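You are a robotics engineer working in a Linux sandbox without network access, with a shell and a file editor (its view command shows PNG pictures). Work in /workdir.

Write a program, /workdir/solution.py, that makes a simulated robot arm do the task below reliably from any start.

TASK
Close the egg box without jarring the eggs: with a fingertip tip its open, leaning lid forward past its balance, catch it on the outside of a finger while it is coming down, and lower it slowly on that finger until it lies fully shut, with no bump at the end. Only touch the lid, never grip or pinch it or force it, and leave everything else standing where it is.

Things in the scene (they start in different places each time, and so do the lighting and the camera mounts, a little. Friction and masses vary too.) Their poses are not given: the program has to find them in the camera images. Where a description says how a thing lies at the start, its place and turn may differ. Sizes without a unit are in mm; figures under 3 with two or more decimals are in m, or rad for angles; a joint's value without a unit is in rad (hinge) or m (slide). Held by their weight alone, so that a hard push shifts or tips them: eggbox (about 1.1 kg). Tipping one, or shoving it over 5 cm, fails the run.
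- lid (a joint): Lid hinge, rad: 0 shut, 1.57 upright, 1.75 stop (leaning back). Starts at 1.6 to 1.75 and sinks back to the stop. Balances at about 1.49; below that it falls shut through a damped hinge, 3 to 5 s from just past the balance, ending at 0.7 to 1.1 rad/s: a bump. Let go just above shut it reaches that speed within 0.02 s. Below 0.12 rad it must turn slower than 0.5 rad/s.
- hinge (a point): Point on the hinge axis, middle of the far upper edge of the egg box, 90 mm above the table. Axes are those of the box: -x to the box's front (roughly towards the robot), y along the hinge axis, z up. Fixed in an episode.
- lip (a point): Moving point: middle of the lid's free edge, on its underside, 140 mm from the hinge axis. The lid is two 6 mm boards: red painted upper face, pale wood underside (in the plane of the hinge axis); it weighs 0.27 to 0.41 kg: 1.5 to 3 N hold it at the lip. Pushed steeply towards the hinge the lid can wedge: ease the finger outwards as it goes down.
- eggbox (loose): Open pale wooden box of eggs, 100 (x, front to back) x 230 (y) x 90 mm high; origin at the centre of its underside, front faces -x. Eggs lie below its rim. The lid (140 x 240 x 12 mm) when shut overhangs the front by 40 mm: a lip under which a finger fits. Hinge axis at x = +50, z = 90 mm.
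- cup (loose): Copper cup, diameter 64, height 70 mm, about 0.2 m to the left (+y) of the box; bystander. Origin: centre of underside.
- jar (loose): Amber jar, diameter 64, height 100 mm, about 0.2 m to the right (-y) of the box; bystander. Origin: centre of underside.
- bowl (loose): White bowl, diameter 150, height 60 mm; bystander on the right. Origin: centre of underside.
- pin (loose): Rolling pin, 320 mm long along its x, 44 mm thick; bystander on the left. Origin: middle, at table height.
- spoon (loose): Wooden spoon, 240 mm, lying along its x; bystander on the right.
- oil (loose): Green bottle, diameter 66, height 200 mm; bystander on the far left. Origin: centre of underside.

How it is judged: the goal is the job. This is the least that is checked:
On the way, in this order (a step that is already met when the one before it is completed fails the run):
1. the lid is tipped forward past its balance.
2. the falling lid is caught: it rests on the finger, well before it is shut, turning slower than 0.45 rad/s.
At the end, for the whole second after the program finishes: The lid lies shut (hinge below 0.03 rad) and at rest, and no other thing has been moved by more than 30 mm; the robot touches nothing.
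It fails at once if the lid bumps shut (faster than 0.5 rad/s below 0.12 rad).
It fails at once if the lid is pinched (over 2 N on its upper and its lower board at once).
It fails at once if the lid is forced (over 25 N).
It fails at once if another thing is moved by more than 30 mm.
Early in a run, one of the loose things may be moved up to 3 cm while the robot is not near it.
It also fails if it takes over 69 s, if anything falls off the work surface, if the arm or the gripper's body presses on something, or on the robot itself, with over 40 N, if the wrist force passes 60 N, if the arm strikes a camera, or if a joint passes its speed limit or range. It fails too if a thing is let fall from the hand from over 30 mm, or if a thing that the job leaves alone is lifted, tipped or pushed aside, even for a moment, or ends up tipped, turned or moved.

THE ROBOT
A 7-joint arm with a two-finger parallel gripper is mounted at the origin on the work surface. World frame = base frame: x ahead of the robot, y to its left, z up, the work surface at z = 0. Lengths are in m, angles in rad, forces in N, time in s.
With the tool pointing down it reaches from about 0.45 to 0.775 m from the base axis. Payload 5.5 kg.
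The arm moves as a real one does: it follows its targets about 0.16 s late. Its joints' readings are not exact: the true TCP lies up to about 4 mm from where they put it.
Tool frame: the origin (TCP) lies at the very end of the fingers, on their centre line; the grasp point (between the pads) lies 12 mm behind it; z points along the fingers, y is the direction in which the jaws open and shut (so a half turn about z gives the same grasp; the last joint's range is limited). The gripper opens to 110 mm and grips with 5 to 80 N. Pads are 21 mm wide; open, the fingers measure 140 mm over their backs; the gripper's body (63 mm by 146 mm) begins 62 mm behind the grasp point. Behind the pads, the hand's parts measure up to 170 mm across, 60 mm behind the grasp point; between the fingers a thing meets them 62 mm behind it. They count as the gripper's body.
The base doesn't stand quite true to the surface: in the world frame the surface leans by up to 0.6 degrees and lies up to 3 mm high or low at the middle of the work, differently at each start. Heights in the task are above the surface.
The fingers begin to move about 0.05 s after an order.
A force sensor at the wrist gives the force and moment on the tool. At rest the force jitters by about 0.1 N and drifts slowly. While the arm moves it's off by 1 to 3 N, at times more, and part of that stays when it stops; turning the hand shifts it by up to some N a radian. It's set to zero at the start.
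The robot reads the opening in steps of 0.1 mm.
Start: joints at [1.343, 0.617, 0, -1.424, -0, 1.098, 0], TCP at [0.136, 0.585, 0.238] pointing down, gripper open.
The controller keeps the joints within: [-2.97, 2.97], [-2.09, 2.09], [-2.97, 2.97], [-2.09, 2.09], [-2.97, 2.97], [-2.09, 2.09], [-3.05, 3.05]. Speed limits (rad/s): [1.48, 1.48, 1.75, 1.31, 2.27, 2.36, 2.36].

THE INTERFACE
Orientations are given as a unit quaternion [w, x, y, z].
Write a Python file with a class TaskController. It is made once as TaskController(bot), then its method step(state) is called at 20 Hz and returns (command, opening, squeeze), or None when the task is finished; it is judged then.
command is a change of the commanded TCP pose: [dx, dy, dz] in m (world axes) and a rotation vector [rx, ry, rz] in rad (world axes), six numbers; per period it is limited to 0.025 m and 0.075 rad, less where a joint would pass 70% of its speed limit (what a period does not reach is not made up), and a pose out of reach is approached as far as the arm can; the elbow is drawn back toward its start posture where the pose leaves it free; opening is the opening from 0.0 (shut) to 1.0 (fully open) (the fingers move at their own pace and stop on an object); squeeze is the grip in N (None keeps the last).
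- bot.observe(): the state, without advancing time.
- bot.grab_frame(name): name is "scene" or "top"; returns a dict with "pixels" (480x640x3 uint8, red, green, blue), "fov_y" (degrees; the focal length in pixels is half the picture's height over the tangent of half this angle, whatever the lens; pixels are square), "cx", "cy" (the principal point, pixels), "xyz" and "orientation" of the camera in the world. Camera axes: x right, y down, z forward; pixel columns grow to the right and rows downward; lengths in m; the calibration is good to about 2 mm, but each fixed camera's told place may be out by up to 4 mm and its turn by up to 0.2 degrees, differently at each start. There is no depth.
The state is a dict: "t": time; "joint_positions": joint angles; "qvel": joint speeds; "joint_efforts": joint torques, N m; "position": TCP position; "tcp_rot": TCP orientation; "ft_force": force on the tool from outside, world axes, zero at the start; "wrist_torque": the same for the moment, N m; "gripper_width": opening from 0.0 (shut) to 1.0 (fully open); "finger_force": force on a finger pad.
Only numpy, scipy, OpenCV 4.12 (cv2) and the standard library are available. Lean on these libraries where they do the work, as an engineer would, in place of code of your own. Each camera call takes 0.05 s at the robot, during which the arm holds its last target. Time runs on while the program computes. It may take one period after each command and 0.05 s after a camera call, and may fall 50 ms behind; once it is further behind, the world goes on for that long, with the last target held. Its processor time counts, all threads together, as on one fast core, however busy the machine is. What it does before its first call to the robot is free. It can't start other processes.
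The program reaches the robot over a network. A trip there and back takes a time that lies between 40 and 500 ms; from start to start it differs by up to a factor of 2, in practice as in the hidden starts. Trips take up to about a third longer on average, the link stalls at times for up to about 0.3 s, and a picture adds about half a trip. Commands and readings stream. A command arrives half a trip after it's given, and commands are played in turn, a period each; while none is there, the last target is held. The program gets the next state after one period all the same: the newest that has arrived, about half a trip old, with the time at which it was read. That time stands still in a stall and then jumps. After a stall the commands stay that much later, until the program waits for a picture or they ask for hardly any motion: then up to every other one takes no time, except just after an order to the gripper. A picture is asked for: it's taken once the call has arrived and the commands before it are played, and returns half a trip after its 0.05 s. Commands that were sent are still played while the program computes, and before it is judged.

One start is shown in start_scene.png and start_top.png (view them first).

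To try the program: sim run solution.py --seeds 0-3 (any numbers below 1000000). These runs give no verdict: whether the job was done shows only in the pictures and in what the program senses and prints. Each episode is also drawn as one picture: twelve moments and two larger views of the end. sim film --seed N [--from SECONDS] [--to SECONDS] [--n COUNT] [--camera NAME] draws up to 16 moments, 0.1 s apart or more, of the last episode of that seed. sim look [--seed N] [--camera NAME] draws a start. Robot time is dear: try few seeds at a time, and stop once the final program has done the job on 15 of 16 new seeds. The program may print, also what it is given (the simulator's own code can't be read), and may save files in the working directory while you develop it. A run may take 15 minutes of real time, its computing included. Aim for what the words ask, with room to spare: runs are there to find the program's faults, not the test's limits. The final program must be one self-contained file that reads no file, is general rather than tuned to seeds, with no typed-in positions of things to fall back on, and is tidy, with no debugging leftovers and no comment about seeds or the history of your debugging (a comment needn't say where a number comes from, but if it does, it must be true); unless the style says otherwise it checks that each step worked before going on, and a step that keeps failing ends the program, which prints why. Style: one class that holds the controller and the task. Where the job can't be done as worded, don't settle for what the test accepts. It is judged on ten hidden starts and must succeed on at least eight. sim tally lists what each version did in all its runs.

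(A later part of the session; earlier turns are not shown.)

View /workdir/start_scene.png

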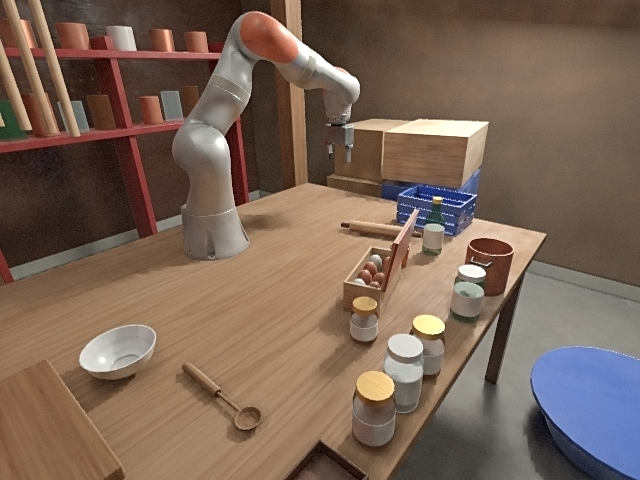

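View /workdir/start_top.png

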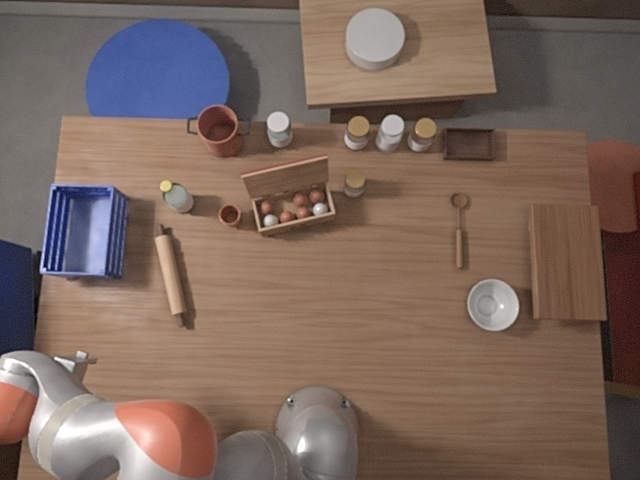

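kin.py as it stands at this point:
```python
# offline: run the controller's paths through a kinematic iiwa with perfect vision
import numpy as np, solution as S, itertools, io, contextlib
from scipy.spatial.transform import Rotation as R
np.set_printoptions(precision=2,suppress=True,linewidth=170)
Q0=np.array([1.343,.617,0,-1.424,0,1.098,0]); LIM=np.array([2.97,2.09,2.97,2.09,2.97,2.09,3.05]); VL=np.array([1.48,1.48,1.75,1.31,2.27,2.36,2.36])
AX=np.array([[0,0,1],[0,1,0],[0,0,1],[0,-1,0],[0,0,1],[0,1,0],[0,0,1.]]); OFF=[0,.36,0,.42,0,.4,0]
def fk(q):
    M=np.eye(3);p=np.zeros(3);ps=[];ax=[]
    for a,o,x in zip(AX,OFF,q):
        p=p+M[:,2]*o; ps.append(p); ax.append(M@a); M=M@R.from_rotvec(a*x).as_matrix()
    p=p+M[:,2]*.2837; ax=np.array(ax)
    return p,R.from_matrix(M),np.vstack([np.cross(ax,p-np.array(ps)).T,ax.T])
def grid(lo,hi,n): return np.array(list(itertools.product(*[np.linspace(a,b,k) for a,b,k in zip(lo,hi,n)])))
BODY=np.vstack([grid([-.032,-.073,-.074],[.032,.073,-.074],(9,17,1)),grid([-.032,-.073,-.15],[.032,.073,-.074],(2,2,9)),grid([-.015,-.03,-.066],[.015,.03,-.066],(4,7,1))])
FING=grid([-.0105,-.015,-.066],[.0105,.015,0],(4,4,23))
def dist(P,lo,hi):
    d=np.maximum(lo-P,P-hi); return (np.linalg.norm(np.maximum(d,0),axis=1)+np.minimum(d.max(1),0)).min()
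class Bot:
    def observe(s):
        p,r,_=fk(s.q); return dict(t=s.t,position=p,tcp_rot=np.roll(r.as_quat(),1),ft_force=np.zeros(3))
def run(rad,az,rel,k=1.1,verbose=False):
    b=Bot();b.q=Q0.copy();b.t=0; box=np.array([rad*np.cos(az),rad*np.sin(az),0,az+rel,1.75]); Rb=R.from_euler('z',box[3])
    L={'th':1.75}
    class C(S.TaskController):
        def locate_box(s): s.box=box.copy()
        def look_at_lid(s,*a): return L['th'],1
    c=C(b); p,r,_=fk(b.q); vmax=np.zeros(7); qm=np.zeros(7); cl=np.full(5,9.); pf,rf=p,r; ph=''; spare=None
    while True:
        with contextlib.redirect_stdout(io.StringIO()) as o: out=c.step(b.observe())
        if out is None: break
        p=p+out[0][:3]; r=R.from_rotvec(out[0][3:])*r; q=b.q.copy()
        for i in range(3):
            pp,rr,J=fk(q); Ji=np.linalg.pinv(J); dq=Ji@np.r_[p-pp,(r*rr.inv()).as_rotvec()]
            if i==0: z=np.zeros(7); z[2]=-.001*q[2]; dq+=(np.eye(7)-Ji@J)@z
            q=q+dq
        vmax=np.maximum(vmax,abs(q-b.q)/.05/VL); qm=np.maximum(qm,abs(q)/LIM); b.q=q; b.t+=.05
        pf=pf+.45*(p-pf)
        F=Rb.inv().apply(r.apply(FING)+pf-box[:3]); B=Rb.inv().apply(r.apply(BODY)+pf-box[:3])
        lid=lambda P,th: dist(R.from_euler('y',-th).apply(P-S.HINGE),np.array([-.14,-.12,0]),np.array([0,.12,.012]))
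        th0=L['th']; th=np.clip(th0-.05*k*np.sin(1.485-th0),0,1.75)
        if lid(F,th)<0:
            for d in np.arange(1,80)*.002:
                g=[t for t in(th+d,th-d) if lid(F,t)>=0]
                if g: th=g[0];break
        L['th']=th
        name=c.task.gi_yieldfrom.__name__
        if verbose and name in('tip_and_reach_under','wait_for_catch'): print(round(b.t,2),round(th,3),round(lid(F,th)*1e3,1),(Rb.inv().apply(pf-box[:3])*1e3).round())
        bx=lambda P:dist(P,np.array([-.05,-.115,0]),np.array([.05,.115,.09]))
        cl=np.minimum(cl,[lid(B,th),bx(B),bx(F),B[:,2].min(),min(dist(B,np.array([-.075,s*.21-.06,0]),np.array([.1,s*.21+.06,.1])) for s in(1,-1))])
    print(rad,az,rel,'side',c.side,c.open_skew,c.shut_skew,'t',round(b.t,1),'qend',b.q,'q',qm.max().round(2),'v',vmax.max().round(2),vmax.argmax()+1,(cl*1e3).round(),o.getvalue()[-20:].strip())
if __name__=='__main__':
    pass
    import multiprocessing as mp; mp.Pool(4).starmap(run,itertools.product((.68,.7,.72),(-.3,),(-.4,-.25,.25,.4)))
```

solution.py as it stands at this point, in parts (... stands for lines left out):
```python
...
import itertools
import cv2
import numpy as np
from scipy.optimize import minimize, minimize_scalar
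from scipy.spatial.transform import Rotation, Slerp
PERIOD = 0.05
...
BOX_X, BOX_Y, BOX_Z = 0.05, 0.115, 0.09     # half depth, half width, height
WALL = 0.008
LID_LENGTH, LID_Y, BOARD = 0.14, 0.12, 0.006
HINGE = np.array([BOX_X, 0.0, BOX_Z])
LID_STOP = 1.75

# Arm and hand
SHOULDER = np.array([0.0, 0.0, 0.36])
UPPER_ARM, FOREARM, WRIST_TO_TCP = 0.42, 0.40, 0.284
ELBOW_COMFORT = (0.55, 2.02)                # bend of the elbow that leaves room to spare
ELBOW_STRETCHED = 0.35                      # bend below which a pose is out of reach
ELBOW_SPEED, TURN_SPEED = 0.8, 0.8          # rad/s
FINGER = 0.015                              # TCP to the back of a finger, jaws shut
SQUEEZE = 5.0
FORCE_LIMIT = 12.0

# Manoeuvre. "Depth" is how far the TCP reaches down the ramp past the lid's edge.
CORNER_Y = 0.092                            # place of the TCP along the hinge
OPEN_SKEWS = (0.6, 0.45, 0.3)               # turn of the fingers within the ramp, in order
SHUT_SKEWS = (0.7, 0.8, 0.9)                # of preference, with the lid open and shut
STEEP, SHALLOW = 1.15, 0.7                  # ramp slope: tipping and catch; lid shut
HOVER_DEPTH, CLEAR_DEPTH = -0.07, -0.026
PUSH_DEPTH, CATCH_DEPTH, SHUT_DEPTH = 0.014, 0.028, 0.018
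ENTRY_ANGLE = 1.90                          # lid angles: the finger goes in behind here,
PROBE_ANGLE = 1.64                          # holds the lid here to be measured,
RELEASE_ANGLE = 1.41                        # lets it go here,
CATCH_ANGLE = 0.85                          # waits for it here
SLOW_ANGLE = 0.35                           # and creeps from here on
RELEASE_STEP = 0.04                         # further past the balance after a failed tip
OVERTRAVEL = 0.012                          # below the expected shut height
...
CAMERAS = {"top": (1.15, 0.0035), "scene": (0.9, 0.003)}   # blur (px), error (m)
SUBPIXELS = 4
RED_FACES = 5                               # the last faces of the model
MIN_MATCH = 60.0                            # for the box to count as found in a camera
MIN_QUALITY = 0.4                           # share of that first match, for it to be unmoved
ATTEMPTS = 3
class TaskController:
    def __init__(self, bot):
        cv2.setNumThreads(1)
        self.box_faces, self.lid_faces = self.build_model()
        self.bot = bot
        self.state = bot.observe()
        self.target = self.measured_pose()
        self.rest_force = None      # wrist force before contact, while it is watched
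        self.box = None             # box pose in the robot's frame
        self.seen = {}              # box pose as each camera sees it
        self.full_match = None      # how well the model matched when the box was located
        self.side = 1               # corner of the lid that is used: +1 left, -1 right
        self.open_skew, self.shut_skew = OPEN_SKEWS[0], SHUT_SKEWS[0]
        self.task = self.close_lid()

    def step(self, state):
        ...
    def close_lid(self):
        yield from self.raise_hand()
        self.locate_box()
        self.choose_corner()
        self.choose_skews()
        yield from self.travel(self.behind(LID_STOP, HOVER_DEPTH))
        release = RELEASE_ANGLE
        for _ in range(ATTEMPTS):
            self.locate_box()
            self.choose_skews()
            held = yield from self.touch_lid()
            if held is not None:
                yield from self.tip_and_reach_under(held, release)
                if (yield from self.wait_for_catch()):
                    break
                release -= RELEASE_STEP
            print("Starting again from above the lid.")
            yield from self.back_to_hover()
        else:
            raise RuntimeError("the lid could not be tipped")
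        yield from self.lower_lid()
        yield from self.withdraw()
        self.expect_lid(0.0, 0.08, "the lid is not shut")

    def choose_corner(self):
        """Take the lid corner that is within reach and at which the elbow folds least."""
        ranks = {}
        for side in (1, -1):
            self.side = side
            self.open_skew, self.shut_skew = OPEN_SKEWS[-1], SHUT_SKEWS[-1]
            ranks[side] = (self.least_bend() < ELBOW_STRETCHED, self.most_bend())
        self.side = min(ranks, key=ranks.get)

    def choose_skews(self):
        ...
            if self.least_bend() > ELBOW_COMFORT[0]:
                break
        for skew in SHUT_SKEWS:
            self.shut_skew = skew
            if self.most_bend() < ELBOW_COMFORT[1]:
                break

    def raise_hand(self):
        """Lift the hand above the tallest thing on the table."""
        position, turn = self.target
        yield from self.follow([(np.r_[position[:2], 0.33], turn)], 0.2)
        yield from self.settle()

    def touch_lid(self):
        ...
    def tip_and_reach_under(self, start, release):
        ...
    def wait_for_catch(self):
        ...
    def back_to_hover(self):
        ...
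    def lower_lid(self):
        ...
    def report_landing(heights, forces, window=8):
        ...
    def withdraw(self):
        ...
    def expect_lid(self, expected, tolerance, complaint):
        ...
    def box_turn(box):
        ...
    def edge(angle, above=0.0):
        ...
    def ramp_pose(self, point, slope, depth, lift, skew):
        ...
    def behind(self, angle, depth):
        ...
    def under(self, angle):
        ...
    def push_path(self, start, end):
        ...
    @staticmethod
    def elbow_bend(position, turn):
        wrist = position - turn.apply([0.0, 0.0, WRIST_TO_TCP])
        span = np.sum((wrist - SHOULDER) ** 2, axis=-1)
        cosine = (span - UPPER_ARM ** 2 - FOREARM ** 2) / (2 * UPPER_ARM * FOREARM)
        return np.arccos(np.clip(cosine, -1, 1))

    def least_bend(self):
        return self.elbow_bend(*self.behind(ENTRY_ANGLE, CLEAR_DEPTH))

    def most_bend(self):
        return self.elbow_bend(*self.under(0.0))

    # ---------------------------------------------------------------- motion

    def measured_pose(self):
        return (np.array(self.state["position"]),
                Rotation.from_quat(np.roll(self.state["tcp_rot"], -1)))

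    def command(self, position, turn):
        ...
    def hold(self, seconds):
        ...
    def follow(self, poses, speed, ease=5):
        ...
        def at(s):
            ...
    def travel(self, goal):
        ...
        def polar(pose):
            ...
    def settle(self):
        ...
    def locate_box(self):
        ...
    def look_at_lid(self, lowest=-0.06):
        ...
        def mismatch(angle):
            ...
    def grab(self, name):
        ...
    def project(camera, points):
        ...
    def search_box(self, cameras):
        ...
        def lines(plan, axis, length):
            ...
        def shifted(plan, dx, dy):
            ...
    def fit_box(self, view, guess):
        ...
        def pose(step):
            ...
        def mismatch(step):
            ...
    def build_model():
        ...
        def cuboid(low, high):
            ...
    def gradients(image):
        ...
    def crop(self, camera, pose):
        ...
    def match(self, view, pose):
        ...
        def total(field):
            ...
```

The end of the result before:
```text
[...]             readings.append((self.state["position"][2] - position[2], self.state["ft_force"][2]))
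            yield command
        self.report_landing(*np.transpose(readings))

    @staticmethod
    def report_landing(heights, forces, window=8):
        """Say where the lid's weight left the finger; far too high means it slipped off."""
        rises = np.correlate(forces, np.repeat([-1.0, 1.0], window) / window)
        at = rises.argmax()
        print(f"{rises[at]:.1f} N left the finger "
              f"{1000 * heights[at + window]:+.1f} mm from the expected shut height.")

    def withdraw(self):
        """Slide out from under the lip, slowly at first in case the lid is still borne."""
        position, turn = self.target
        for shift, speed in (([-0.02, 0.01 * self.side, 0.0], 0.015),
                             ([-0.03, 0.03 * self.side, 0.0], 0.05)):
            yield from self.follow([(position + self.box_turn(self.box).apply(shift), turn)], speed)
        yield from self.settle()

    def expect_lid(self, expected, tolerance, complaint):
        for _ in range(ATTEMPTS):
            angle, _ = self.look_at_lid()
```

```bash
cd /workdir; sim run solution.py --seeds 100-107 | grep -v -E "drawn|printed"
```

```text
seed 100: ran (35.04 s, 9.67 s of it while the program computed)
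  peaks (forces smoothed over 0.04 s; joint_speed as a share of its limit): {'wrist_N': 3.3, 'joint_speed': 0.39}
    Box at (0.541, 0.029, 0.000) m, turned -0.38 rad.
    Box at (0.540, 0.029, 0.001) m, turned -0.38 rad.
    Lid held at 1.640 rad (match 0.84).
    Lid caught at 0.855 rad.
    Lid at 0.334 rad, expected at 0.35.
    1.9 N left the finger -2.0 mm from the expected shut height.
    Lid at -0.005 rad, expected at 0.00.
    Done: the lid is shut.
seed 101: ran (35.15 s, 8.4 s of it while the program computed)
  peaks (forces smoothed over 0.04 s; joint_speed as a share of its limit): {'wrist_N': 3.08, 'joint_speed': 0.46}
    Box at (0.591, -0.021, -0.001) m, turned 0.24 rad.
    Box at (0.591, -0.021, -0.001) m, turned 0.24 rad.
    Lid held at 1.632 rad (match 0.85).
    Lid caught at 0.854 rad.
    Lid at 0.340 rad, expected at 0.35.
    1.5 N left the finger +0.8 mm from the expected shut height.
    Lid at -0.007 rad, expected at 0.00.
    Done: the lid is shut.
seed 102: ran (37.17 s, 10.83 s of it while the program computed)
  peaks (forces smoothed over 0.04 s; joint_speed as a share of its limit): {'wrist_N': 3.23, 'joint_speed': 0.48}
    Box at (0.596, 0.030, 0.000) m, turned -0.02 rad.
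    Box at (0.596, 0.030, 0.000) m, turned -0.02 rad.
    Lid held at 1.623 rad (match 1.01).
    Lid caught at 0.855 rad.
    Lid at 0.358 rad, expected at 0.35.
    1.3 N left the finger -1.7 mm from the expected shut height.
    Lid at 0.000 rad, expected at 0.00.
    Done: the lid is shut.
seed 103: ran (37.33 s, 10.93 s of it while the program computed)
  peaks (forces smoothed over 0.04 s; joint_speed as a share of its limit): {'wrist_N': 3.44, 'joint_speed': 0.35}
    Box at (0.489, -0.041, -0.004) m, turned 0.30 rad.
    Box at (0.489, -0.041, -0.004) m, turned 0.30 rad.
    Lid held at 1.594 rad (match 0.95).
    Lid caught at 0.867 rad.
    Lid at 0.361 rad, expected at 0.35.
    1.2 N left the finger +0.4 mm from the expected shut height.
    Lid at -0.015 rad, expected at 0.00.
    Done: the lid is shut.
seed 104: ran (32.12 s, 7.01 s of it while the program computed)
  peaks (forces smoothed over 0.04 s; joint_speed as a share of its limit): {'wrist_N': 3.08, 'joint_speed': 0.48}
    Box at (0.593, 0.097, -0.002) m, turned -0.26 rad.
    Box at (0.592, 0.097, -0.002) m, turned -0.26 rad.
    Lid held at 1.601 rad (match 0.89).
    Lid caught at 0.861 rad.
    Lid at 0.384 rad, expected at 0.35.
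    1.5 N left the finger +0.8 mm from the expected shut height.
    Lid at 0.017 rad, expected at 0.00.
    Done: the lid is shut.
seed 105: ran (35.68 s, 8.99 s of it while the program computed)
  peaks (forces smoothed over 0.04 s; joint_speed as a share of its limit): {'wrist_N': 3.06, 'joint_speed': 0.5}
    Box at (0.594, 0.173, 0.003) m, turned 0.12 rad.
    Box at (0.594, 0.172, 0.003) m, turned 0.12 rad.
    Lid held at 1.624 rad (match 0.87).
    Lid caught at 0.861 rad.
    Lid at 0.384 rad, expected at 0.35.
    1.2 N left the finger -1.8 mm from the expected shut height.
    Lid at -0.007 rad, expected at 0.00.
    Done: the lid is shut.
seed 106: ran (34.18 s, 7.07 s of it while the program computed)
  peaks (forces smoothed over 0.04 s; joint_speed as a share of its limit): {'wrist_N': 3.2, 'joint_speed': 0.51}
    Box at (0.625, -0.009, 0.001) m, turned 0.05 rad.
    Box at (0.625, -0.009, 0.001) m, turned 0.05 rad.
    Lid held at 1.616 rad (match 0.86).
    Lid caught at 0.850 rad.
    Lid at 0.345 rad, expected at 0.35.
    1.4 N left the finger +0.3 mm from the expected shut height.
    Lid at -0.007 rad, expected at 0.00.
    Done: the lid is shut.
seed 107: ran (36.42 s, 8.57 s of it while the program computed)
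  peaks (forces smoothed over 0.04 s; joint_speed as a share of its limit): {'wrist_N': 3.25, 'joint_speed': 0.43}
    Box at (0.551, -0.116, -0.000) m, turned -0.02 rad.
    Box at (0.550, -0.115, -0.001) m, turned -0.02 rad.
    Lid held at 1.632 rad (match 0.92).
    Lid caught at 0.856 rad.
    Lid at 0.393 rad, expected at 0.35.
    1.5 N left the finger +1.6 mm from the expected shut height.
    Lid at 0.002 rad, expected at 0.00.
    Done: the lid is shut.
8 run
```

```bash
cd /workdir; cat > near.py <<'E'
from kin import *
b=Bot();b.q=Q0;b.t=0;c=S.TaskController(b)
for slope in(.7,.75,.8,.85):
  for skew in(.7,.9,1.,1.1,1.2):
    bends=[]
    for r in(.46,.48,.5,.52):
        c.box=np.array([r,0,0,0,0]); p,t=c.ramp_pose(c.edge(0),slope,.018,-.015,skew); bends.append(c.elbow_bend(p,t))
    p=p-[r,0,.012]; B=t.apply(BODY)+p; F=t.apply(FING)+p; A=np.vstack([B,F]); lo=A[A[:,2]<.103]
    jar=min(np.hypot(lo[:,0]+.01,lo[:,1]-y).min()-.032 for y in(.18,.2,.22))
    print(slope,skew,np.array(bends),'table %.0f jar %.0f lid %.0f'%(B[:,2].min()*1e3,jar*1e3,1e3*dist(B,np.array([-.09,-.12,.09]),np.array([.05,.12,.102]))))
E
python near.py
```

```text
0.7 0.7 [2.19 2.16 2.12 2.09] table 22 jar 55 lid 23
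0.7 0.9 [2.03 1.99 1.96 1.92] table 13 jar 37 lid 24
0.7 1.0 [1.95 1.91 1.88 1.84] table 8 jar 25 lid 25
0.7 1.1 [1.86 1.83 1.79 1.75] table 2 jar 13 lid 26
0.7 1.2 [1.78 1.75 1.71 1.66] table -3 jar 1 lid 29
0.75 0.7 [2.19 2.15 2.12 2.08] table 26 jar 54 lid 22
0.75 0.9 [2.03 1.99 1.96 1.92] table 16 jar 30 lid 23
0.75 1.0 [1.95 1.91 1.88 1.84] table 10 jar 24 lid 24
0.75 1.1 [1.87 1.83 1.79 1.75] table 5 jar 12 lid 26
0.75 1.2 [1.78 1.75 1.71 1.66] table -1 jar 0 lid 28
0.8 0.7 [2.18 2.15 2.12 2.08] table 30 jar 53 lid 21
0.8 0.9 [2.03 1.99 1.96 1.92] table 19 jar 29 lid 23
0.8 1.0 [1.95 1.91 1.87 1.83] table 13 jar 17 lid 23
0.8 1.1 [1.86 1.83 1.79 1.75] table 7 jar 5 lid 25
0.8 1.2 [1.78 1.75 1.71 1.66] table 2 jar -1 lid 28
0.85 0.7 [2.18 2.15 2.11 2.07] table 33 jar 52 lid 21
0.85 0.9 [2.02 1.99 1.95 1.91] table 22 jar 28 lid 22
0.85 1.0 [1.94 1.91 1.87 1.83] table 16 jar 16 lid 23
0.85 1.1 [1.86 1.83 1.79 1.75] table 10 jar 4 lid 25
0.85 1.2 [1.78 1.75 1.71 1.66] table 4 jar -8 lid 28
```

```bash
cd /workdir; cat > near2.py <<'E'
from kin import *
b=Bot();b.q=Q0;b.t=0;c=S.TaskController(b)
for r in(.46,.48,.5,.52,.55):
  for o,s in((.6,.7),(.6,.8),(.6,.9),(.7,.8),(.8,.8),(.8,.9),(.9,.9)):
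    c.box=np.array([r,0,0,0,0]);c.open_skew,c.shut_skew=o,s
    print(r,o,s,np.array([c.elbow_bend(*c.under(a)) for a in np.linspace(.85,0,7)]))
E
python near2.py
```

```text
0.46 0.6 0.7 [2.1  2.15 2.19 2.21 2.22 2.21 2.19]
0.46 0.6 0.8 [2.1  2.14 2.17 2.18 2.17 2.15 2.11]
0.46 0.6 0.9 [2.1  2.13 2.15 2.14 2.12 2.08 2.03]
0.46 0.7 0.8 [2.05 2.09 2.13 2.14 2.15 2.13 2.11]
0.46 0.8 0.8 [1.99 2.04 2.08 2.11 2.12 2.12 2.11]
0.46 0.8 0.9 [1.99 2.03 2.06 2.07 2.07 2.06 2.03]
0.46 0.9 0.9 [1.93 1.98 2.01 2.04 2.05 2.04 2.03]
0.48 0.6 0.7 [2.06 2.11 2.15 2.18 2.19 2.18 2.16]
0.48 0.6 0.8 [2.06 2.1  2.13 2.14 2.14 2.11 2.08]
0.48 0.6 0.9 [2.06 2.09 2.11 2.11 2.09 2.05 1.99]
0.48 0.7 0.8 [2.   2.05 2.09 2.11 2.11 2.1  2.08]
0.48 0.8 0.8 [1.95 2.   2.04 2.07 2.09 2.09 2.08]
0.48 0.8 0.9 [1.95 1.99 2.02 2.03 2.03 2.02 1.99]
0.48 0.9 0.9 [1.89 1.93 1.97 2.   2.01 2.01 1.99]
0.5 0.6 0.7 [2.01 2.07 2.11 2.14 2.15 2.14 2.12]
0.5 0.6 0.8 [2.01 2.06 2.09 2.1  2.1  2.08 2.04]
0.5 0.6 0.9 [2.01 2.05 2.07 2.07 2.05 2.01 1.96]
0.5 0.7 0.8 [1.96 2.01 2.04 2.07 2.07 2.07 2.04]
0.5 0.8 0.8 [1.9  1.96 2.   2.03 2.05 2.05 2.04]
0.5 0.8 0.9 [1.9  1.94 1.98 1.99 2.   1.99 1.96]
0.5 0.9 0.9 [1.84 1.89 1.93 1.96 1.97 1.97 1.96]
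0.52 0.6 0.7 [1.96 2.02 2.07 2.1  2.11 2.11 2.09]
0.52 0.6 0.8 [1.96 2.01 2.04 2.06 2.06 2.04 2.01]
0.52 0.6 0.9 [1.96 2.   2.02 2.03 2.01 1.97 1.92]
0.52 0.7 0.8 [1.91 1.96 2.   2.03 2.03 2.03 2.01]
0.52 0.8 0.8 [1.85 1.91 1.96 1.99 2.01 2.01 2.01]
0.52 0.8 0.9 [1.85 1.9  1.93 1.95 1.96 1.95 1.92]
0.52 0.9 0.9 [1.79 1.84 1.89 1.92 1.93 1.93 1.92]
0.55 0.6 0.7 [1.89 1.95 2.   2.03 2.05 2.05 2.03]
0.55 0.6 0.8 [1.89 1.94 1.98 2.   2.   1.98 1.95]
0.55 0.6 0.9 [1.89 1.93 1.95 1.96 1.95 1.91 1.86]
0.55 0.7 0.8 [1.83 1.89 1.93 1.96 1.97 1.97 1.95]
0.55 0.8 0.8 [1.78 1.84 1.89 1.92 1.95 1.95 1.95]
0.55 0.8 0.9 [1.78 1.83 1.86 1.89 1.89 1.89 1.86]
0.55 0.9 0.9 [1.72 1.77 1.82 1.85 1.87 1.87 1.86]
```

```bash
cd /workdir; python - <<'E'
s=open('solution.py').read()
def rep(a,b):
    global s
    assert s.count(a)==1,a
    s=s.replace(a,b)
def between(a,b,new):
    global s
    i=s.index(a); j=s.index(b,i); s=s[:i]+new+s[j:]
between("OPEN_SKEWS =","STEEP, SHALLOW","""# Turn of the fingers within the ramp (lid open, lid shut), in order of preference:
# less of it reaches a far box, more of it a near one.
SKEWS = ((0.6, 0.7), (0.45, 0.7), (0.3, 0.7), (0.8, 0.8), (0.9, 0.9), (1.0, 0.95))
""")
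between("ELBOW_COMFORT =","ELBOW_SPEED,","""ELBOW_COMFORT = (0.55, 2.03)                # bend of the elbow that leaves room to spare
ELBOW_RANGE = (0.3, 2.085)                  # bend that can be used at all
""")
rep("OPEN_SKEWS[0], SHUT_SKEWS[0]","SKEWS[0]")
rep("        self.choose_corner()\n        self.choose_skews()\n","        self.choose_approach((1, -1))\n")
rep("            self.choose_skews()\n","            self.choose_approach((self.side,))\n")
between("    def choose_corner","    def raise_hand",'''    def choose_approach(self, sides):
        """Pick the lid corner and the skews that keep the elbow from its limits."""
        options = []
        for (preference, skews), side in itertools.product(enumerate(SKEWS), sides):
            self.side, (self.open_skew, self.shut_skew) = side, skews
            least = self.elbow_bend(*self.behind(ENTRY_ANGLE, CLEAR_DEPTH))
            most = max(self.elbow_bend(*self.under(a)) for a in np.linspace(0, CATCH_ANGLE, 5))
            if least > ELBOW_RANGE[0] and most < ELBOW_RANGE[1]:
                strain = max(ELBOW_COMFORT[0] - least, most - ELBOW_COMFORT[1], 0.0)
                options.append((strain, preference, most, side, skews))
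        if not options:
            raise RuntimeError("the egg box is out of reach")
        *_, self.side, (self.open_skew, self.shut_skew) = min(options)

''')
between("    def least_bend","    # ---------------------------------------------------------------- motion","")
open('solution.py','w').write(s)
s=open('kin.py').read()
rep("min(dist(B,np.array([-.075,s*.21-.06,0]),np.array([.1,s*.21+.06,.1])) for s in(1,-1))","min((np.hypot(np.maximum(np.hypot(B[:,0]+.01,B[:,1]-y)-.032,0),np.maximum(B[:,2]-.1,0))).min() for y in(.18,.2,.22,-.18,-.2,-.22))")
rep("(.68,.7,.72),(-.3,),(-.4,-.25,.25,.4)","(.45,.48,.52,.56,.62,.66,.70),(-.3,),(-.45,-.2,-.001,.001,.2,.45)")
open('kin.py','w').write(s)
E
OMP_NUM_THREADS=1 python -u kin.py | sort
```

```text
0.45 -0.3 -0.001 side 1 1.0 0.95 t 19.9 qend [ 1.12  1.15 -0.42 -1.97 -0.65  0.97  0.6 ] q 0.96 v 0.41 4 [25. 54. 19. 10. 23.] e: the lid is shut.
0.45 -0.3 -0.2 side 1 0.8 0.8 t 20.0 qend [ 1.06  1.12 -0.46 -1.88 -0.57  0.97  0.53] q 0.93 v 0.39 4 [23. 57. 20. 18. 35.] e: the lid is shut.
0.45 -0.3 -0.45 side 1 0.6 0.7 t 20.2 qend [ 0.95  1.14 -0.48 -1.7  -0.44  1.08  0.44] q 0.87 v 0.34 4 [24. 59. 20. 22. 43.] e: the lid is shut.
0.45 -0.3 0.001 side -1 1.0 0.95 t 20.7 qend [-0.99  1.14 -0.39 -1.97  1.23  1.54 -1.03] q 0.96 v 0.41 4 [25. 54. 19. 10. 23.] e: the lid is shut.
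0.45 -0.3 0.2 side -1 0.8 0.8 t 20.6 qend [-0.96  1.09 -0.37 -1.88  1.19  1.48 -0.97] q 0.93 v 0.39 4 [23. 57. 20. 18. 35.] e: the lid is shut.
0.45 -0.3 0.45 side -1 0.6 0.7 t 20.6 qend [-0.93  1.1  -0.33 -1.7   1.07  1.49 -0.88] q 0.87 v 0.34 4 [24. 59. 20. 22. 43.] e: the lid is shut.
0.48 -0.3 -0.001 side 1 0.9 0.9 t 20.0 qend [ 1.1   1.15 -0.47 -1.96 -0.69  0.9   0.58] q 0.96 v 0.43 4 [24. 55. 19. 13. 27.] e: the lid is shut.
0.48 -0.3 -0.2 side 1 0.6 0.7 t 20.1 qend [ 1.08  1.12 -0.54 -1.92 -0.6   0.83  0.51] q 0.96 v 0.41 4 [24. 59. 20. 22. 43.] e: the lid is shut.
0.48 -0.3 -0.45 side 1 0.6 0.7 t 20.3 qend [ 0.9   1.16 -0.5  -1.64 -0.44  1.09  0.4 ] q 0.84 v 0.37 4 [24. 59. 20. 22. 43.] e: the lid is shut.
0.48 -0.3 0.001 side -1 0.9 0.9 t 20.8 qend [-0.96  1.11 -0.37 -1.96  1.31  1.5  -0.99] q 0.96 v 0.43 4 [24. 55. 19. 13. 27.] e: the lid is shut.
0.48 -0.3 0.2 side -1 0.6 0.7 t 20.7 qend [-0.93  1.05 -0.35 -1.92  1.29  1.4  -0.96] q 0.96 v 0.41 4 [24. 59. 20. 22. 43.] e: the lid is shut.
0.48 -0.3 0.45 side -1 0.6 0.7 t 20.7 qend [-0.91  1.11 -0.3  -1.64  1.09  1.48 -0.82] q 0.84 v 0.37 4 [24. 59. 20. 22. 43.] e: the lid is shut.
0.52 -0.3 -0.001 side 1 0.8 0.8 t 20.1 qend [ 1.1   1.15 -0.56 -1.98 -0.76  0.75  0.57] q 0.96 v 0.46 4 [23. 57. 20. 18. 35.] e: the lid is shut.
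0.52 -0.3 -0.2 side 1 0.6 0.7 t 20.2 qend [ 1.03  1.14 -0.57 -1.84 -0.6   0.82  0.44] q 0.91 v 0.44 4 [24. 59. 20. 22. 43.] e: the lid is shut.
0.52 -0.3 -0.45 side 1 0.6 0.7 t 20.4 qend [ 0.84  1.19 -0.52 -1.55 -0.45  1.1   0.34] q 0.79 v 0.41 4 [24. 59. 20. 22. 43.] e: the lid is shut.
0.52 -0.3 0.001 side -1 0.8 0.8 t 20.9 qend [-0.91  1.07 -0.34 -1.98  1.43  1.42 -0.95] q 0.96 v 0.46 4 [23. 57. 20. 18. 35.] e: the lid is shut.
0.52 -0.3 0.2 side -1 0.6 0.7 t 20.8 qend [-0.91  1.06 -0.31 -1.84  1.31  1.38 -0.87] q 0.91 v 0.44 4 [24. 59. 20. 22. 43.] e: the lid is shut.
0.52 -0.3 0.45 side -1 0.6 0.7 t 20.8 qend [-0.9   1.13 -0.26 -1.55  1.1   1.48 -0.73] q 0.79 v 0.41 4 [24. 59. 20. 22. 43.] e: the lid is shut.
0.56 -0.3 -0.001 side 1 0.6 0.7 t 20.3 qend [ 1.14  1.2  -0.71 -2.   -0.72  0.54  0.49] q 0.97 v 0.49 4 [24. 59. 20. 22. 43.] e: the lid is shut.
0.56 -0.3 -0.2 side 1 0.6 0.7 t 20.4 qend [ 0.97  1.17 -0.6  -1.77 -0.59  0.82  0.37] q 0.87 v 0.48 4 [24. 59. 20. 22. 43.] e: the lid is shut.
0.56 -0.3 -0.45 side 1 0.6 0.7 t 20.5 qend [ 0.78  1.23 -0.53 -1.45 -0.46  1.12  0.28] q 0.74 v 0.47 4 [24. 59. 20. 22. 43.] e: the lid is shut.
0.56 -0.3 0.001 side -1 0.6 0.7 t 21.0 qend [-0.86  1.03 -0.31 -2.    1.55  1.32 -0.93] q 0.97 v 0.49 4 [24. 59. 20. 22. 43.] e: the lid is shut.
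0.56 -0.3 0.2 side -1 0.6 0.7 t 21.0 qend [-0.89  1.06 -0.27 -1.77  1.32  1.35 -0.79] q 0.87 v 0.48 4 [24. 59. 20. 22. 43.] e: the lid is shut.
0.56 -0.3 0.45 side -1 0.6 0.7 t 20.9 qend [-0.89  1.15 -0.22 -1.45  1.1   1.47 -0.64] q 0.77 v 0.47 4 [24. 59. 20. 22. 43.] e: the lid is shut.
0.62 -0.3 -0.001 side 1 0.6 0.7 t 20.5 qend [ 1.05  1.24 -0.76 -1.88 -0.68  0.52  0.36] q 0.91 v 0.55 4 [24. 59. 20. 22. 43.] e: the lid is shut.
0.62 -0.3 -0.2 side 1 0.6 0.7 t 20.6 qend [ 0.87  1.21 -0.62 -1.63 -0.58  0.83  0.28] q 0.8 v 0.57 4 [24. 59. 20. 22. 43.] e: the lid is shut.
0.62 -0.3 -0.45 side 1 0.6 0.7 t 20.8 qend [ 0.68  1.28 -0.53 -1.28 -0.47  1.17  0.2 ] q 0.75 v 0.59 4 [24. 59. 20. 22. 43.] e: the lid is shut.
0.62 -0.3 0.001 side -1 0.6 0.7 t 21.2 qend [-0.84  1.03 -0.24 -1.88  1.56  1.25 -0.8 ] q 0.91 v 0.55 4 [24. 59. 20. 22. 43.] e: the lid is shut.
0.62 -0.3 0.2 side -1 0.6 0.7 t 21.2 qend [-0.88  1.09 -0.19 -1.63  1.31  1.3  -0.66] q 0.8 v 0.57 4 [24. 59. 20. 22. 43.] e: the lid is shut.
0.62 -0.3 0.45 side -1 0.6 0.7 t 21.1 qend [-0.89  1.21 -0.13 -1.28  1.07  1.45 -0.5 ] q 0.8 v 0.59 4 [24. 59. 20. 22. 43.] e: the lid is shut.
0.66 -0.3 -0.001 side 1 0.6 0.7 t 20.7 qend [ 0.97  1.26 -0.77 -1.79 -0.66  0.52  0.29] q 0.86 v 0.6 4 [24. 59. 20. 22. 43.] e: the lid is shut.
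0.66 -0.3 -0.2 side 1 0.6 0.7 t 20.8 qend [ 0.8   1.24 -0.63 -1.53 -0.58  0.85  0.21] q 0.75 v 0.6 4 [24. 59. 20. 22. 43.] e: the lid is shut.
0.66 -0.3 -0.45 side 1 0.3 0.7 t 20.9 qend [ 0.65  1.35 -0.61 -1.15 -0.39  1.19  0.11] q 0.68 v 0.59 4 [24. 59. 21. 22. 43.] e: the lid is shut.
0.66 -0.3 0.001 side -1 0.6 0.7 t 21.3 qend [-0.84  1.04 -0.18 -1.79  1.55  1.19 -0.72] q 0.86 v 0.6 4 [24. 59. 20. 22. 43.] e: the lid is shut.
0.66 -0.3 0.2 side -1 0.6 0.7 t 21.3 qend [-0.89  1.12 -0.12 -1.53  1.29  1.26 -0.56] q 0.75 v 0.6 4 [24. 59. 20. 22. 43.] e: the lid is shut.
0.66 -0.3 0.45 side -1 0.3 0.7 t 21.3 qend [-0.88  1.26 -0.09 -1.15  1.06  1.45 -0.4 ] q 0.7 v 0.59 4 [24. 59. 21. 22. 43.] e: the lid is shut.
0.7 -0.3 -0.001 side 1 0.6 0.7 t 20.8 qend [ 0.9   1.28 -0.78 -1.69 -0.64  0.53  0.22] q 0.82 v 0.61 4 [24. 59. 20. 22. 43.] e: the lid is shut.
0.7 -0.3 -0.2 side -1 0.6 0.7 t 21.4 qend [-0.73  1.01 -0.19 -1.93  1.87  1.13 -0.8 ] q 0.92 v 0.6 4 [24. 59. 20. 22. 43.] e: the lid is shut.
0.7 -0.3 -0.45 side -1 0.9 0.9 t 21.4 qend [-0.63  1.07 -0.24 -2.05  2.08  1.32 -0.85] q 0.98 v 0.57 4 [24. 55. 19. 13. 27.] e: the lid is shut.
0.7 -0.3 0.001 side -1 0.6 0.7 t 21.5 qend [-0.85  1.06 -0.11 -1.69  1.52  1.13 -0.64] q 0.82 v 0.61 4 [24. 59. 20. 22. 43.] e: the lid is shut.
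0.7 -0.3 0.2 side 1 0.6 0.7 t 20.7 qend [ 1.09  1.44 -1.   -1.93 -0.52  0.12  0.16] q 0.92 v 0.6 4 [24. 59. 20. 22. 43.] e: the lid is shut.
0.7 -0.3 0.45 side 1 0.9 0.9 t 20.6 qend [ 1.24  1.71 -1.1  -2.05 -0.83 -0.08  0.59] q 0.98 v 0.57 4 [24. 55. 19. 13. 27.] e: the lid is shut.
```

```bash
cd /workdir; sed 's/^SKEWS = .*/SKEWS = ((0.9, 0.9),)/' solution.py > dev4.py; F='drawn|printed|Box at'; sim run dev4.py --seeds 103 | grep -vE "$F"; sim run dev4.py --seeds 8 | grep -vE "$F"
```

```text
seed 103: ran (34.25 s, 7.27 s of it while the program computed)
  peaks (forces smoothed over 0.04 s; joint_speed as a share of its limit): {'wrist_N': 3.69, 'joint_speed': 0.37}
    Lid held at 1.599 rad (match 0.89).
    Lid caught at 0.865 rad.
    Lid at 0.352 rad, expected at 0.35.
    1.5 N left the finger +1.1 mm from the expected shut height.
    Lid at -0.023 rad, expected at 0.00.
    Done: the lid is shut.
1 run
seed 8: ran (35.81 s, 9.46 s of it while the program computed)
  peaks (forces smoothed over 0.04 s; joint_speed as a share of its limit): {'wrist_N': 3.06, 'joint_speed': 0.44}
    Lid held at 1.649 rad (match 1.05).
    Lid caught at 0.863 rad.
    Lid at 0.362 rad, expected at 0.35.
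    1.4 N left the finger -0.8 mm from the expected shut height.
    Lid at 0.006 rad, expected at 0.00.
    Done: the lid is shut.
1 run
```

```bash
cd /workdir; sim run solution.py --seeds 200-207 | grep -vE "printed"
```

```text
seed 200: ran (38.15 s, 12.38 s of it while the program computed)
  peaks (forces smoothed over 0.04 s; joint_speed as a share of its limit): {'wrist_N': 3.27, 'joint_speed': 0.51}
    Box at (0.618, 0.085, 0.001) m, turned -0.11 rad.
    Box at (0.619, 0.085, 0.000) m, turned -0.11 rad.
    Lid held at 1.629 rad (match 0.71).
    Lid caught at 0.857 rad.
    Lid at 0.350 rad, expected at 0.35.
    1.2 N left the finger -0.3 mm from the expected shut height.
    Lid at -0.018 rad, expected at 0.00.
    Done: the lid is shut.
seed 201: ran (39.43 s, 12.43 s of it while the program computed)
  peaks (forces smoothed over 0.04 s; joint_speed as a share of its limit): {'wrist_N': 3.26, 'joint_speed': 0.45}
    Box at (0.576, -0.000, -0.001) m, turned 0.14 rad.
    Box at (0.576, 0.000, -0.001) m, turned 0.14 rad.
    Lid held at 1.626 rad (match 0.96).
    Lid caught at 0.857 rad.
    Lid at 0.353 rad, expected at 0.35.
    1.6 N left the finger -0.5 mm from the expected shut height.
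    Lid at -0.003 rad, expected at 0.00.
    Done: the lid is shut.
seed 202: ran (35.78 s, 8.28 s of it while the program computed)
  peaks (forces smoothed over 0.04 s; joint_speed as a share of its limit): {'wrist_N': 3.3, 'joint_speed': 0.54}
    Box at (0.635, -0.104, -0.002) m, turned 0.05 rad.
    Box at (0.634, -0.104, -0.002) m, turned 0.05 rad.
    Lid held at 1.624 rad (match 0.94).
    Lid caught at 0.860 rad.
    Lid at 0.351 rad, expected at 0.35.
    1.4 N left the finger +0.4 mm from the expected shut height.
    Lid at -0.019 rad, expected at 0.00.
    Done: the lid is shut.
seed 203: ran (33.36 s, 6.92 s of it while the program computed)
  peaks (forces smoothed over 0.04 s; joint_speed as a share of its limit): {'wrist_N': 3.23, 'joint_speed': 0.56}
    Box at (0.642, -0.000, -0.001) m, turned -0.33 rad.
    Box at (0.642, 0.000, -0.001) m, turned -0.33 rad.
    Lid held at 1.597 rad (match 0.98).
    Lid caught at 0.858 rad.
    Lid at 0.378 rad, expected at 0.35.
    1.2 N left the finger +1.3 mm from the expected shut height.
    Lid at -0.023 rad, expected at 0.00.
    Done: the lid is shut.
seed 204: ran (33.7 s, 7.95 s of it while the program computed)
  peaks (forces smoothed over 0.04 s; joint_speed as a share of its limit): {'wrist_N': 3.27, 'joint_speed': 0.47}
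    Box at (0.574, 0.190, 0.001) m, turned -0.04 rad.
    Box at (0.574, 0.190, 0.001) m, turned -0.04 rad.
    Lid held at 1.620 rad (match 0.91).
    Lid caught at 0.852 rad.
    Lid at 0.384 rad, expected at 0.35.
    1.8 N left the finger +0.0 mm from the expected shut height.
    Lid at 0.002 rad, expected at 0.00.
    Done: the lid is shut.
seed 205: ran (37.01 s, 11.11 s of it while the program computed)
  peaks (forces smoothed over 0.04 s; joint_speed as a share of its limit): {'wrist_N': 3.26, 'joint_speed': 0.41}
    Box at (0.529, -0.106, 0.001) m, turned -0.51 rad.
    Box at (0.529, -0.106, 0.001) m, turned -0.51 rad.
    Lid held at 1.602 rad (match 0.83).
    Lid caught at 0.862 rad.
    Lid at 0.345 rad, expected at 0.35.
    1.7 N left the finger -0.9 mm from the expected shut height.
    Lid at -0.009 rad, expected at 0.00.
    Done: the lid is shut.
seed 206: ran (37.38 s, 10.81 s of it while the program computed)
  peaks (forces smoothed over 0.04 s; joint_speed as a share of its limit): {'wrist_N': 3.2, 'joint_speed': 0.49}
    Box at (0.603, -0.120, -0.002) m, turned -0.32 rad.
    Box at (0.602, -0.120, -0.002) m, turned -0.32 rad.
    Lid held at 1.617 rad (match 0.93).
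    Lid caught at 0.856 rad.
    Lid at 0.399 rad, expected at 0.35.
    1.6 N left the finger -1.2 mm from the expected shut height.
    Lid at -0.002 rad, expected at 0.00.
    Done: the lid is shut.
seed 207: ran (34.04 s, 7.62 s of it while the program computed)
  peaks (forces smoothed over 0.04 s; joint_speed as a share of its limit): {'wrist_N': 3.26, 'joint_speed': 0.4}
    Box at (0.494, 0.031, 0.001) m, turned 0.02 rad.
    Box at (0.493, 0.031, 0.000) m, turned 0.01 rad.
    Lid held at 1.571 rad (match 0.93).
    Lid caught at 0.864 rad.
    Lid at 0.332 rad, expected at 0.35.
    1.4 N left the finger +0.8 mm from the expected shut height.
    Lid at -0.012 rad, expected at 0.00.
    Done: the lid is shut.
seed 200 drawn, picture: /workdir/pics/film_34_200.png
seed 201 drawn, picture: /workdir/pics/film_34_201.png
seed 202 drawn, picture: /workdir/pics/film_34_202.png
seed 203 drawn, picture: /workdir/pics/film_34_203.png
seed 204 drawn, picture: /workdir/pics/film_34_204.png
seed 205 drawn, picture: /workdir/pics/film_34_205.png
seed 206 drawn, picture: /workdir/pics/film_34_206.png
seed 207 drawn, picture: /workdir/pics/film_34_207.png
8 run
```

```bash
cd /workdir; sim run solution.py --seeds 208-215 | grep -vE "printed|drawn"; sim tally
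```

View /workdir/pics/film_34_207.png

```text
seed 208: ran (35.72 s, 9.04 s of it while the program computed)
  peaks (forces smoothed over 0.04 s; joint_speed as a share of its limit): {'wrist_N': 3.24, 'joint_speed': 0.46}
    Box at (0.578, -0.016, 0.001) m, turned 0.02 rad.
    Box at (0.578, -0.016, 0.001) m, turned 0.01 rad.
    Lid held at 1.608 rad (match 0.95).
    Lid caught at 0.863 rad.
    Lid at 0.379 rad, expected at 0.35.
    1.8 N left the finger +1.0 mm from the expected shut height.
    Lid at -0.001 rad, expected at 0.00.
    Done: the lid is shut.
seed 209: ran (39.49 s, 13.05 s of it while the program computed)
  peaks (forces smoothed over 0.04 s; joint_speed as a share of its limit): {'wrist_N': 3.31, 'joint_speed': 0.47}
    Box at (0.599, 0.052, 0.003) m, turned -0.45 rad.
    Box at (0.599, 0.052, 0.003) m, turned -0.45 rad.
    Lid held at 1.654 rad (match 0.77).
    Lid caught at 0.860 rad.
    Lid at 0.344 rad, expected at 0.35.
    1.6 N left the finger -2.2 mm from the expected shut height.
    Lid at 0.000 rad, expected at 0.00.
    Done: the lid is shut.
seed 210: ran (33.58 s, 7.75 s of it while the program computed)
  peaks (forces smoothed over 0.04 s; joint_speed as a share of its limit): {'wrist_N': 3.24, 'joint_speed': 0.42}
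    Box at (0.551, 0.003, 0.001) m, turned -0.04 rad.
    Box at (0.551, 0.003, 0.001) m, turned -0.03 rad.
    Lid held at 1.615 rad (match 1.00).
    Lid caught at 0.855 rad.
    Lid at 0.353 rad, expected at 0.35.
    1.5 N left the finger -2.9 mm from the expected shut height.
    Lid at 0.002 rad, expected at 0.00.
    Done: the lid is shut.
seed 211: ran (35.57 s, 8.11 s of it while the program computed)
  peaks (forces smoothed over 0.04 s; joint_speed as a share of its limit): {'wrist_N': 3.46, 'joint_speed': 0.55}
    Box at (0.647, 0.081, -0.002) m, turned 0.22 rad.
    Box at (0.648, 0.081, -0.002) m, turned 0.22 rad.
    Lid held at 1.579 rad (match 0.64).
    Lid caught at 0.854 rad.
    Lid at 0.340 rad, expected at 0.35.
    1.4 N left the finger +2.2 mm from the expected shut height.
    Lid at -0.004 rad, expected at 0.00.
    Done: the lid is shut.
seed 212: ran (36.53 s, 8.08 s of it while the program computed)
  peaks (forces smoothed over 0.04 s; joint_speed as a share of its limit): {'wrist_N': 3.28, 'joint_speed': 0.44}
    Box at (0.565, -0.079, 0.002) m, turned 0.19 rad.
    Box at (0.565, -0.078, 0.002) m, turned 0.19 rad.
    Lid held at 1.617 rad (match 0.87).
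    Lid caught at 0.853 rad.
    Lid at 0.337 rad, expected at 0.35.
    1.1 N left the finger +1.1 mm from the expected shut height.
    Lid at -0.011 rad, expected at 0.00.
    Done: the lid is shut.
seed 213: ran (32.51 s, 6.97 s of it while the program computed)
  peaks (forces smoothed over 0.04 s; joint_speed as a share of its limit): {'wrist_N': 3.28, 'joint_speed': 0.49}
    Box at (0.582, 0.171, -0.003) m, turned 0.10 rad.
    Box at (0.582, 0.170, -0.003) m, turned 0.10 rad.
    Lid held at 1.607 rad (match 0.73).
    Lid caught at 0.861 rad.
    Lid at 0.337 rad, expected at 0.35.
    1.2 N left the finger +2.0 mm from the expected shut height.
    Lid at -0.002 rad, expected at 0.00.
    Done: the lid is shut.
seed 214: ran (33.26 s, 7.47 s of it while the program computed)
  peaks (forces smoothed over 0.04 s; joint_speed as a share of its limit): {'wrist_N': 3.26, 'joint_speed': 0.39}
    Box at (0.507, 0.085, -0.001) m, turned 0.42 rad.
    Box at (0.507, 0.086, -0.001) m, turned 0.42 rad.
    Lid held at 1.605 rad (match 0.86).
    Lid caught at 0.857 rad.
    Lid at 0.336 rad, expected at 0.35.
    1.3 N left the finger +1.4 mm from the expected shut height.
    Lid at -0.007 rad, expected at 0.00.
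    Done: the lid is shut.
seed 215: ran (38.04 s, 10.58 s of it while the program computed)
  peaks (forces smoothed over 0.04 s; joint_speed as a share of its limit): {'wrist_N': 3.32, 'joint_speed': 0.45}
    Box at (0.588, -0.021, -0.000) m, turned 0.46 rad.
    Box at (0.594, -0.023, 0.002) m, turned 0.46 rad.
    Lid held at 1.664 rad (match 0.79).
    Lid caught at 0.823 rad.
    Lid at 0.336 rad, expected at 0.35.
    1.3 N left the finger -1.0 mm from the expected shut height.
    Lid at -0.008 rad, expected at 0.00.
    Done: the lid is shut.
8 run
version 1, grab.py: 4 runs, on seeds 0-3; peak wrist force 0 N, highest fall 0 mm, largest shift of a thing to be left alone 0 mm
version 2, hand.py: 1 runs, on seeds 4; peak wrist force 3 N, highest fall 0 mm, largest shift of a thing to be left alone 0 mm
version 3, dev.py: 2 runs, on seeds 2-3; peak wrist force 3 N, highest fall 0 mm, largest shift of a thing to be left alone 0 mm
version 4, dev.py: 6 runs, on seeds 0-1,5-8; peak wrist force 3 N, highest fall 0 mm, largest shift of a thing to be left alone 0 mm
version 5, dev2.py: 2 runs, on seeds 6-7; peak wrist force 3 N, highest fall 0 mm, largest shift of a thing to be left alone 0 mm
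version 6, dev3.py: 1 runs, on seeds 8; peak wrist force 3 N, highest fall 0 mm, largest shift of a thing to be left alone 0 mm
version 7, solution.py: 8 runs, on seeds 100-107; peak wrist force 3 N, highest fall 0 mm, largest shift of a thing to be left alone 0 mm
version 8, dev4.py: 2 runs, on seeds 8,103; peak wrist force 4 N, highest fall 0 mm, largest shift of a thing to be left alone 0 mm
version 9, solution.py as it stands: 16 runs, on seeds 200-215; peak wrist force 4 N, highest fall 0 mm, largest shift of a thing to be left alone 0 mm
```

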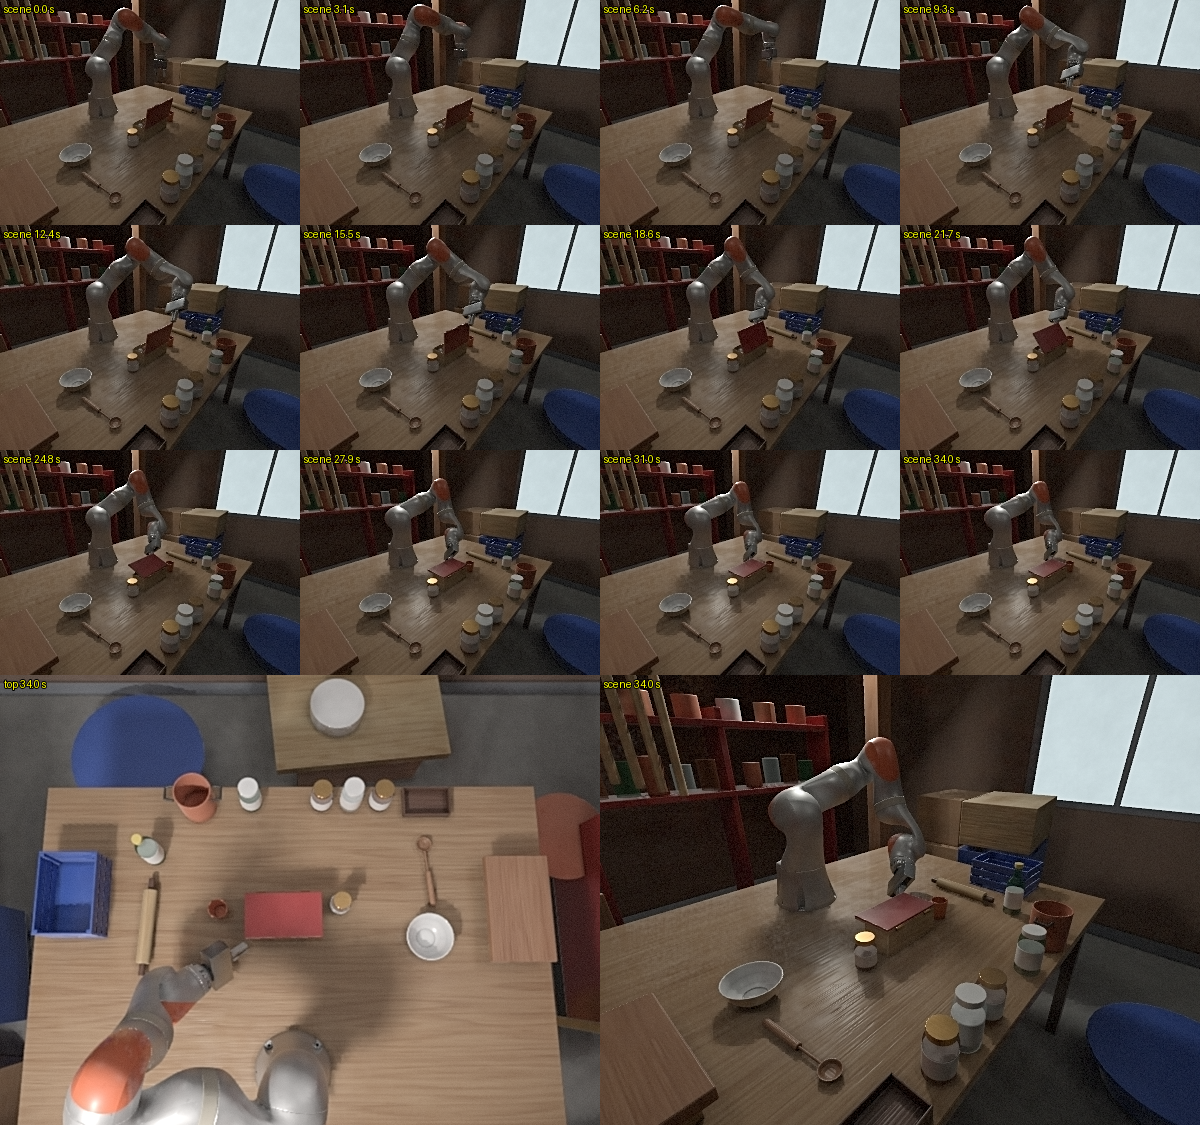

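```bash
cd /workdir; cp $(ls -t pics/film_*_215.png | head -1) v0.png; mkdir -p dev && mv dev*.py tail*.py grab.py hand.py show*.py vis*.py lag.py ns.py near*.py q.py tv.py ana.py kin.py dev/; grep -nE "seed|open\(|pickle" solution.py; for n in $(grep -oE "\b[A-Z][A-Z_]{3,}\b" solution.py | sort | uniq -c | awk '$1==1{print $2}'); do echo unused $n; done; wc -l solution.py; sim tally | tail -1
```

View /workdir/v0.png

```text
unused INTER_LINEAR
557 solution.py
version 9, solution.py as it stands: 16 runs, on seeds 200-215; peak wrist force 4 N, highest fall 0 mm, largest shift of a thing to be left alone 0 mm
```

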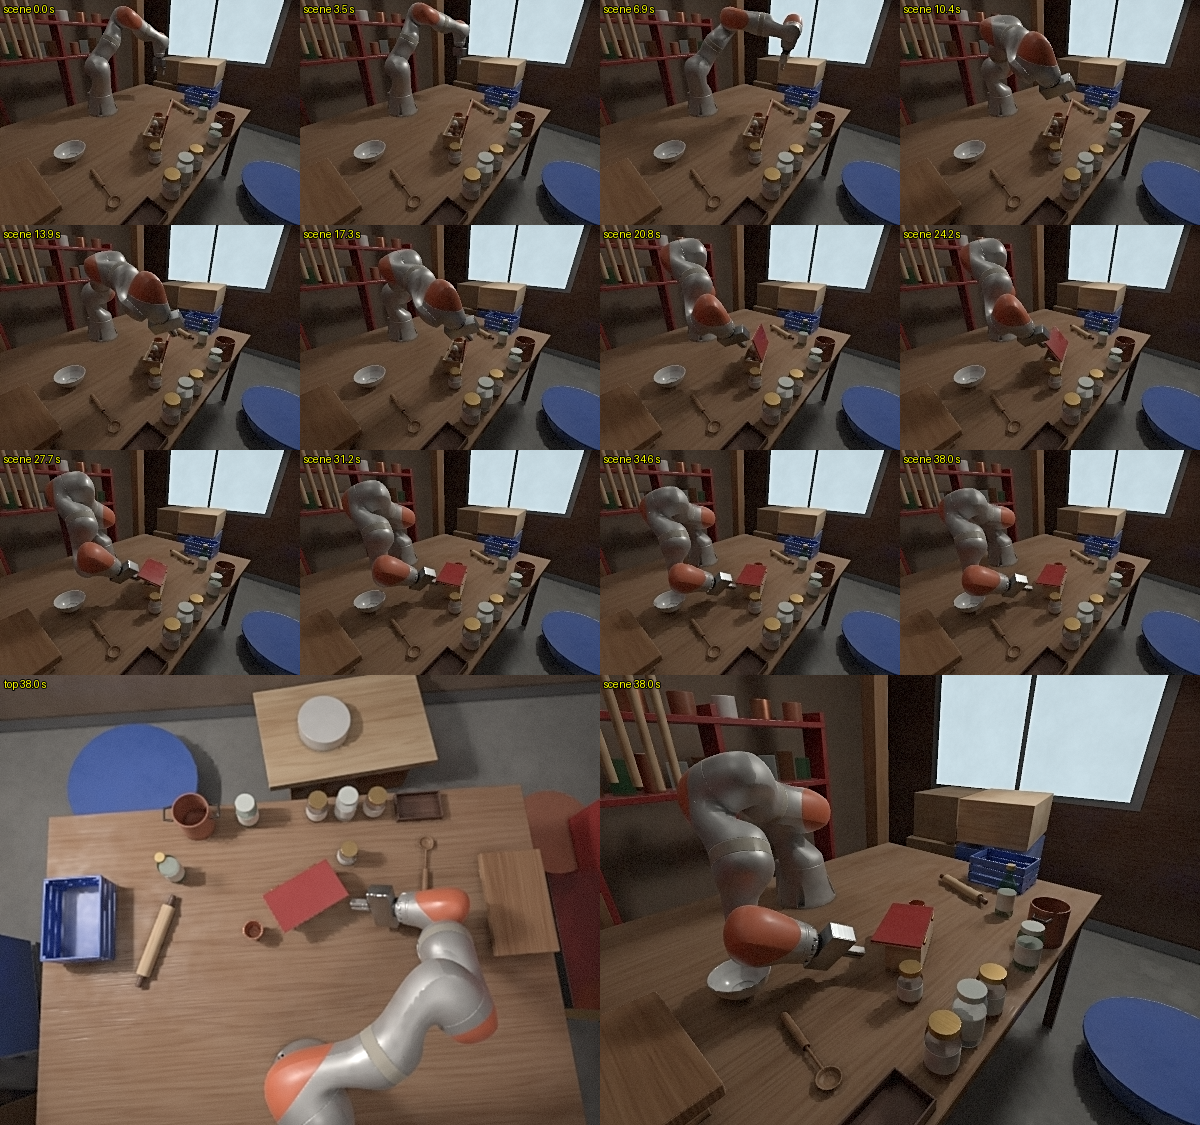

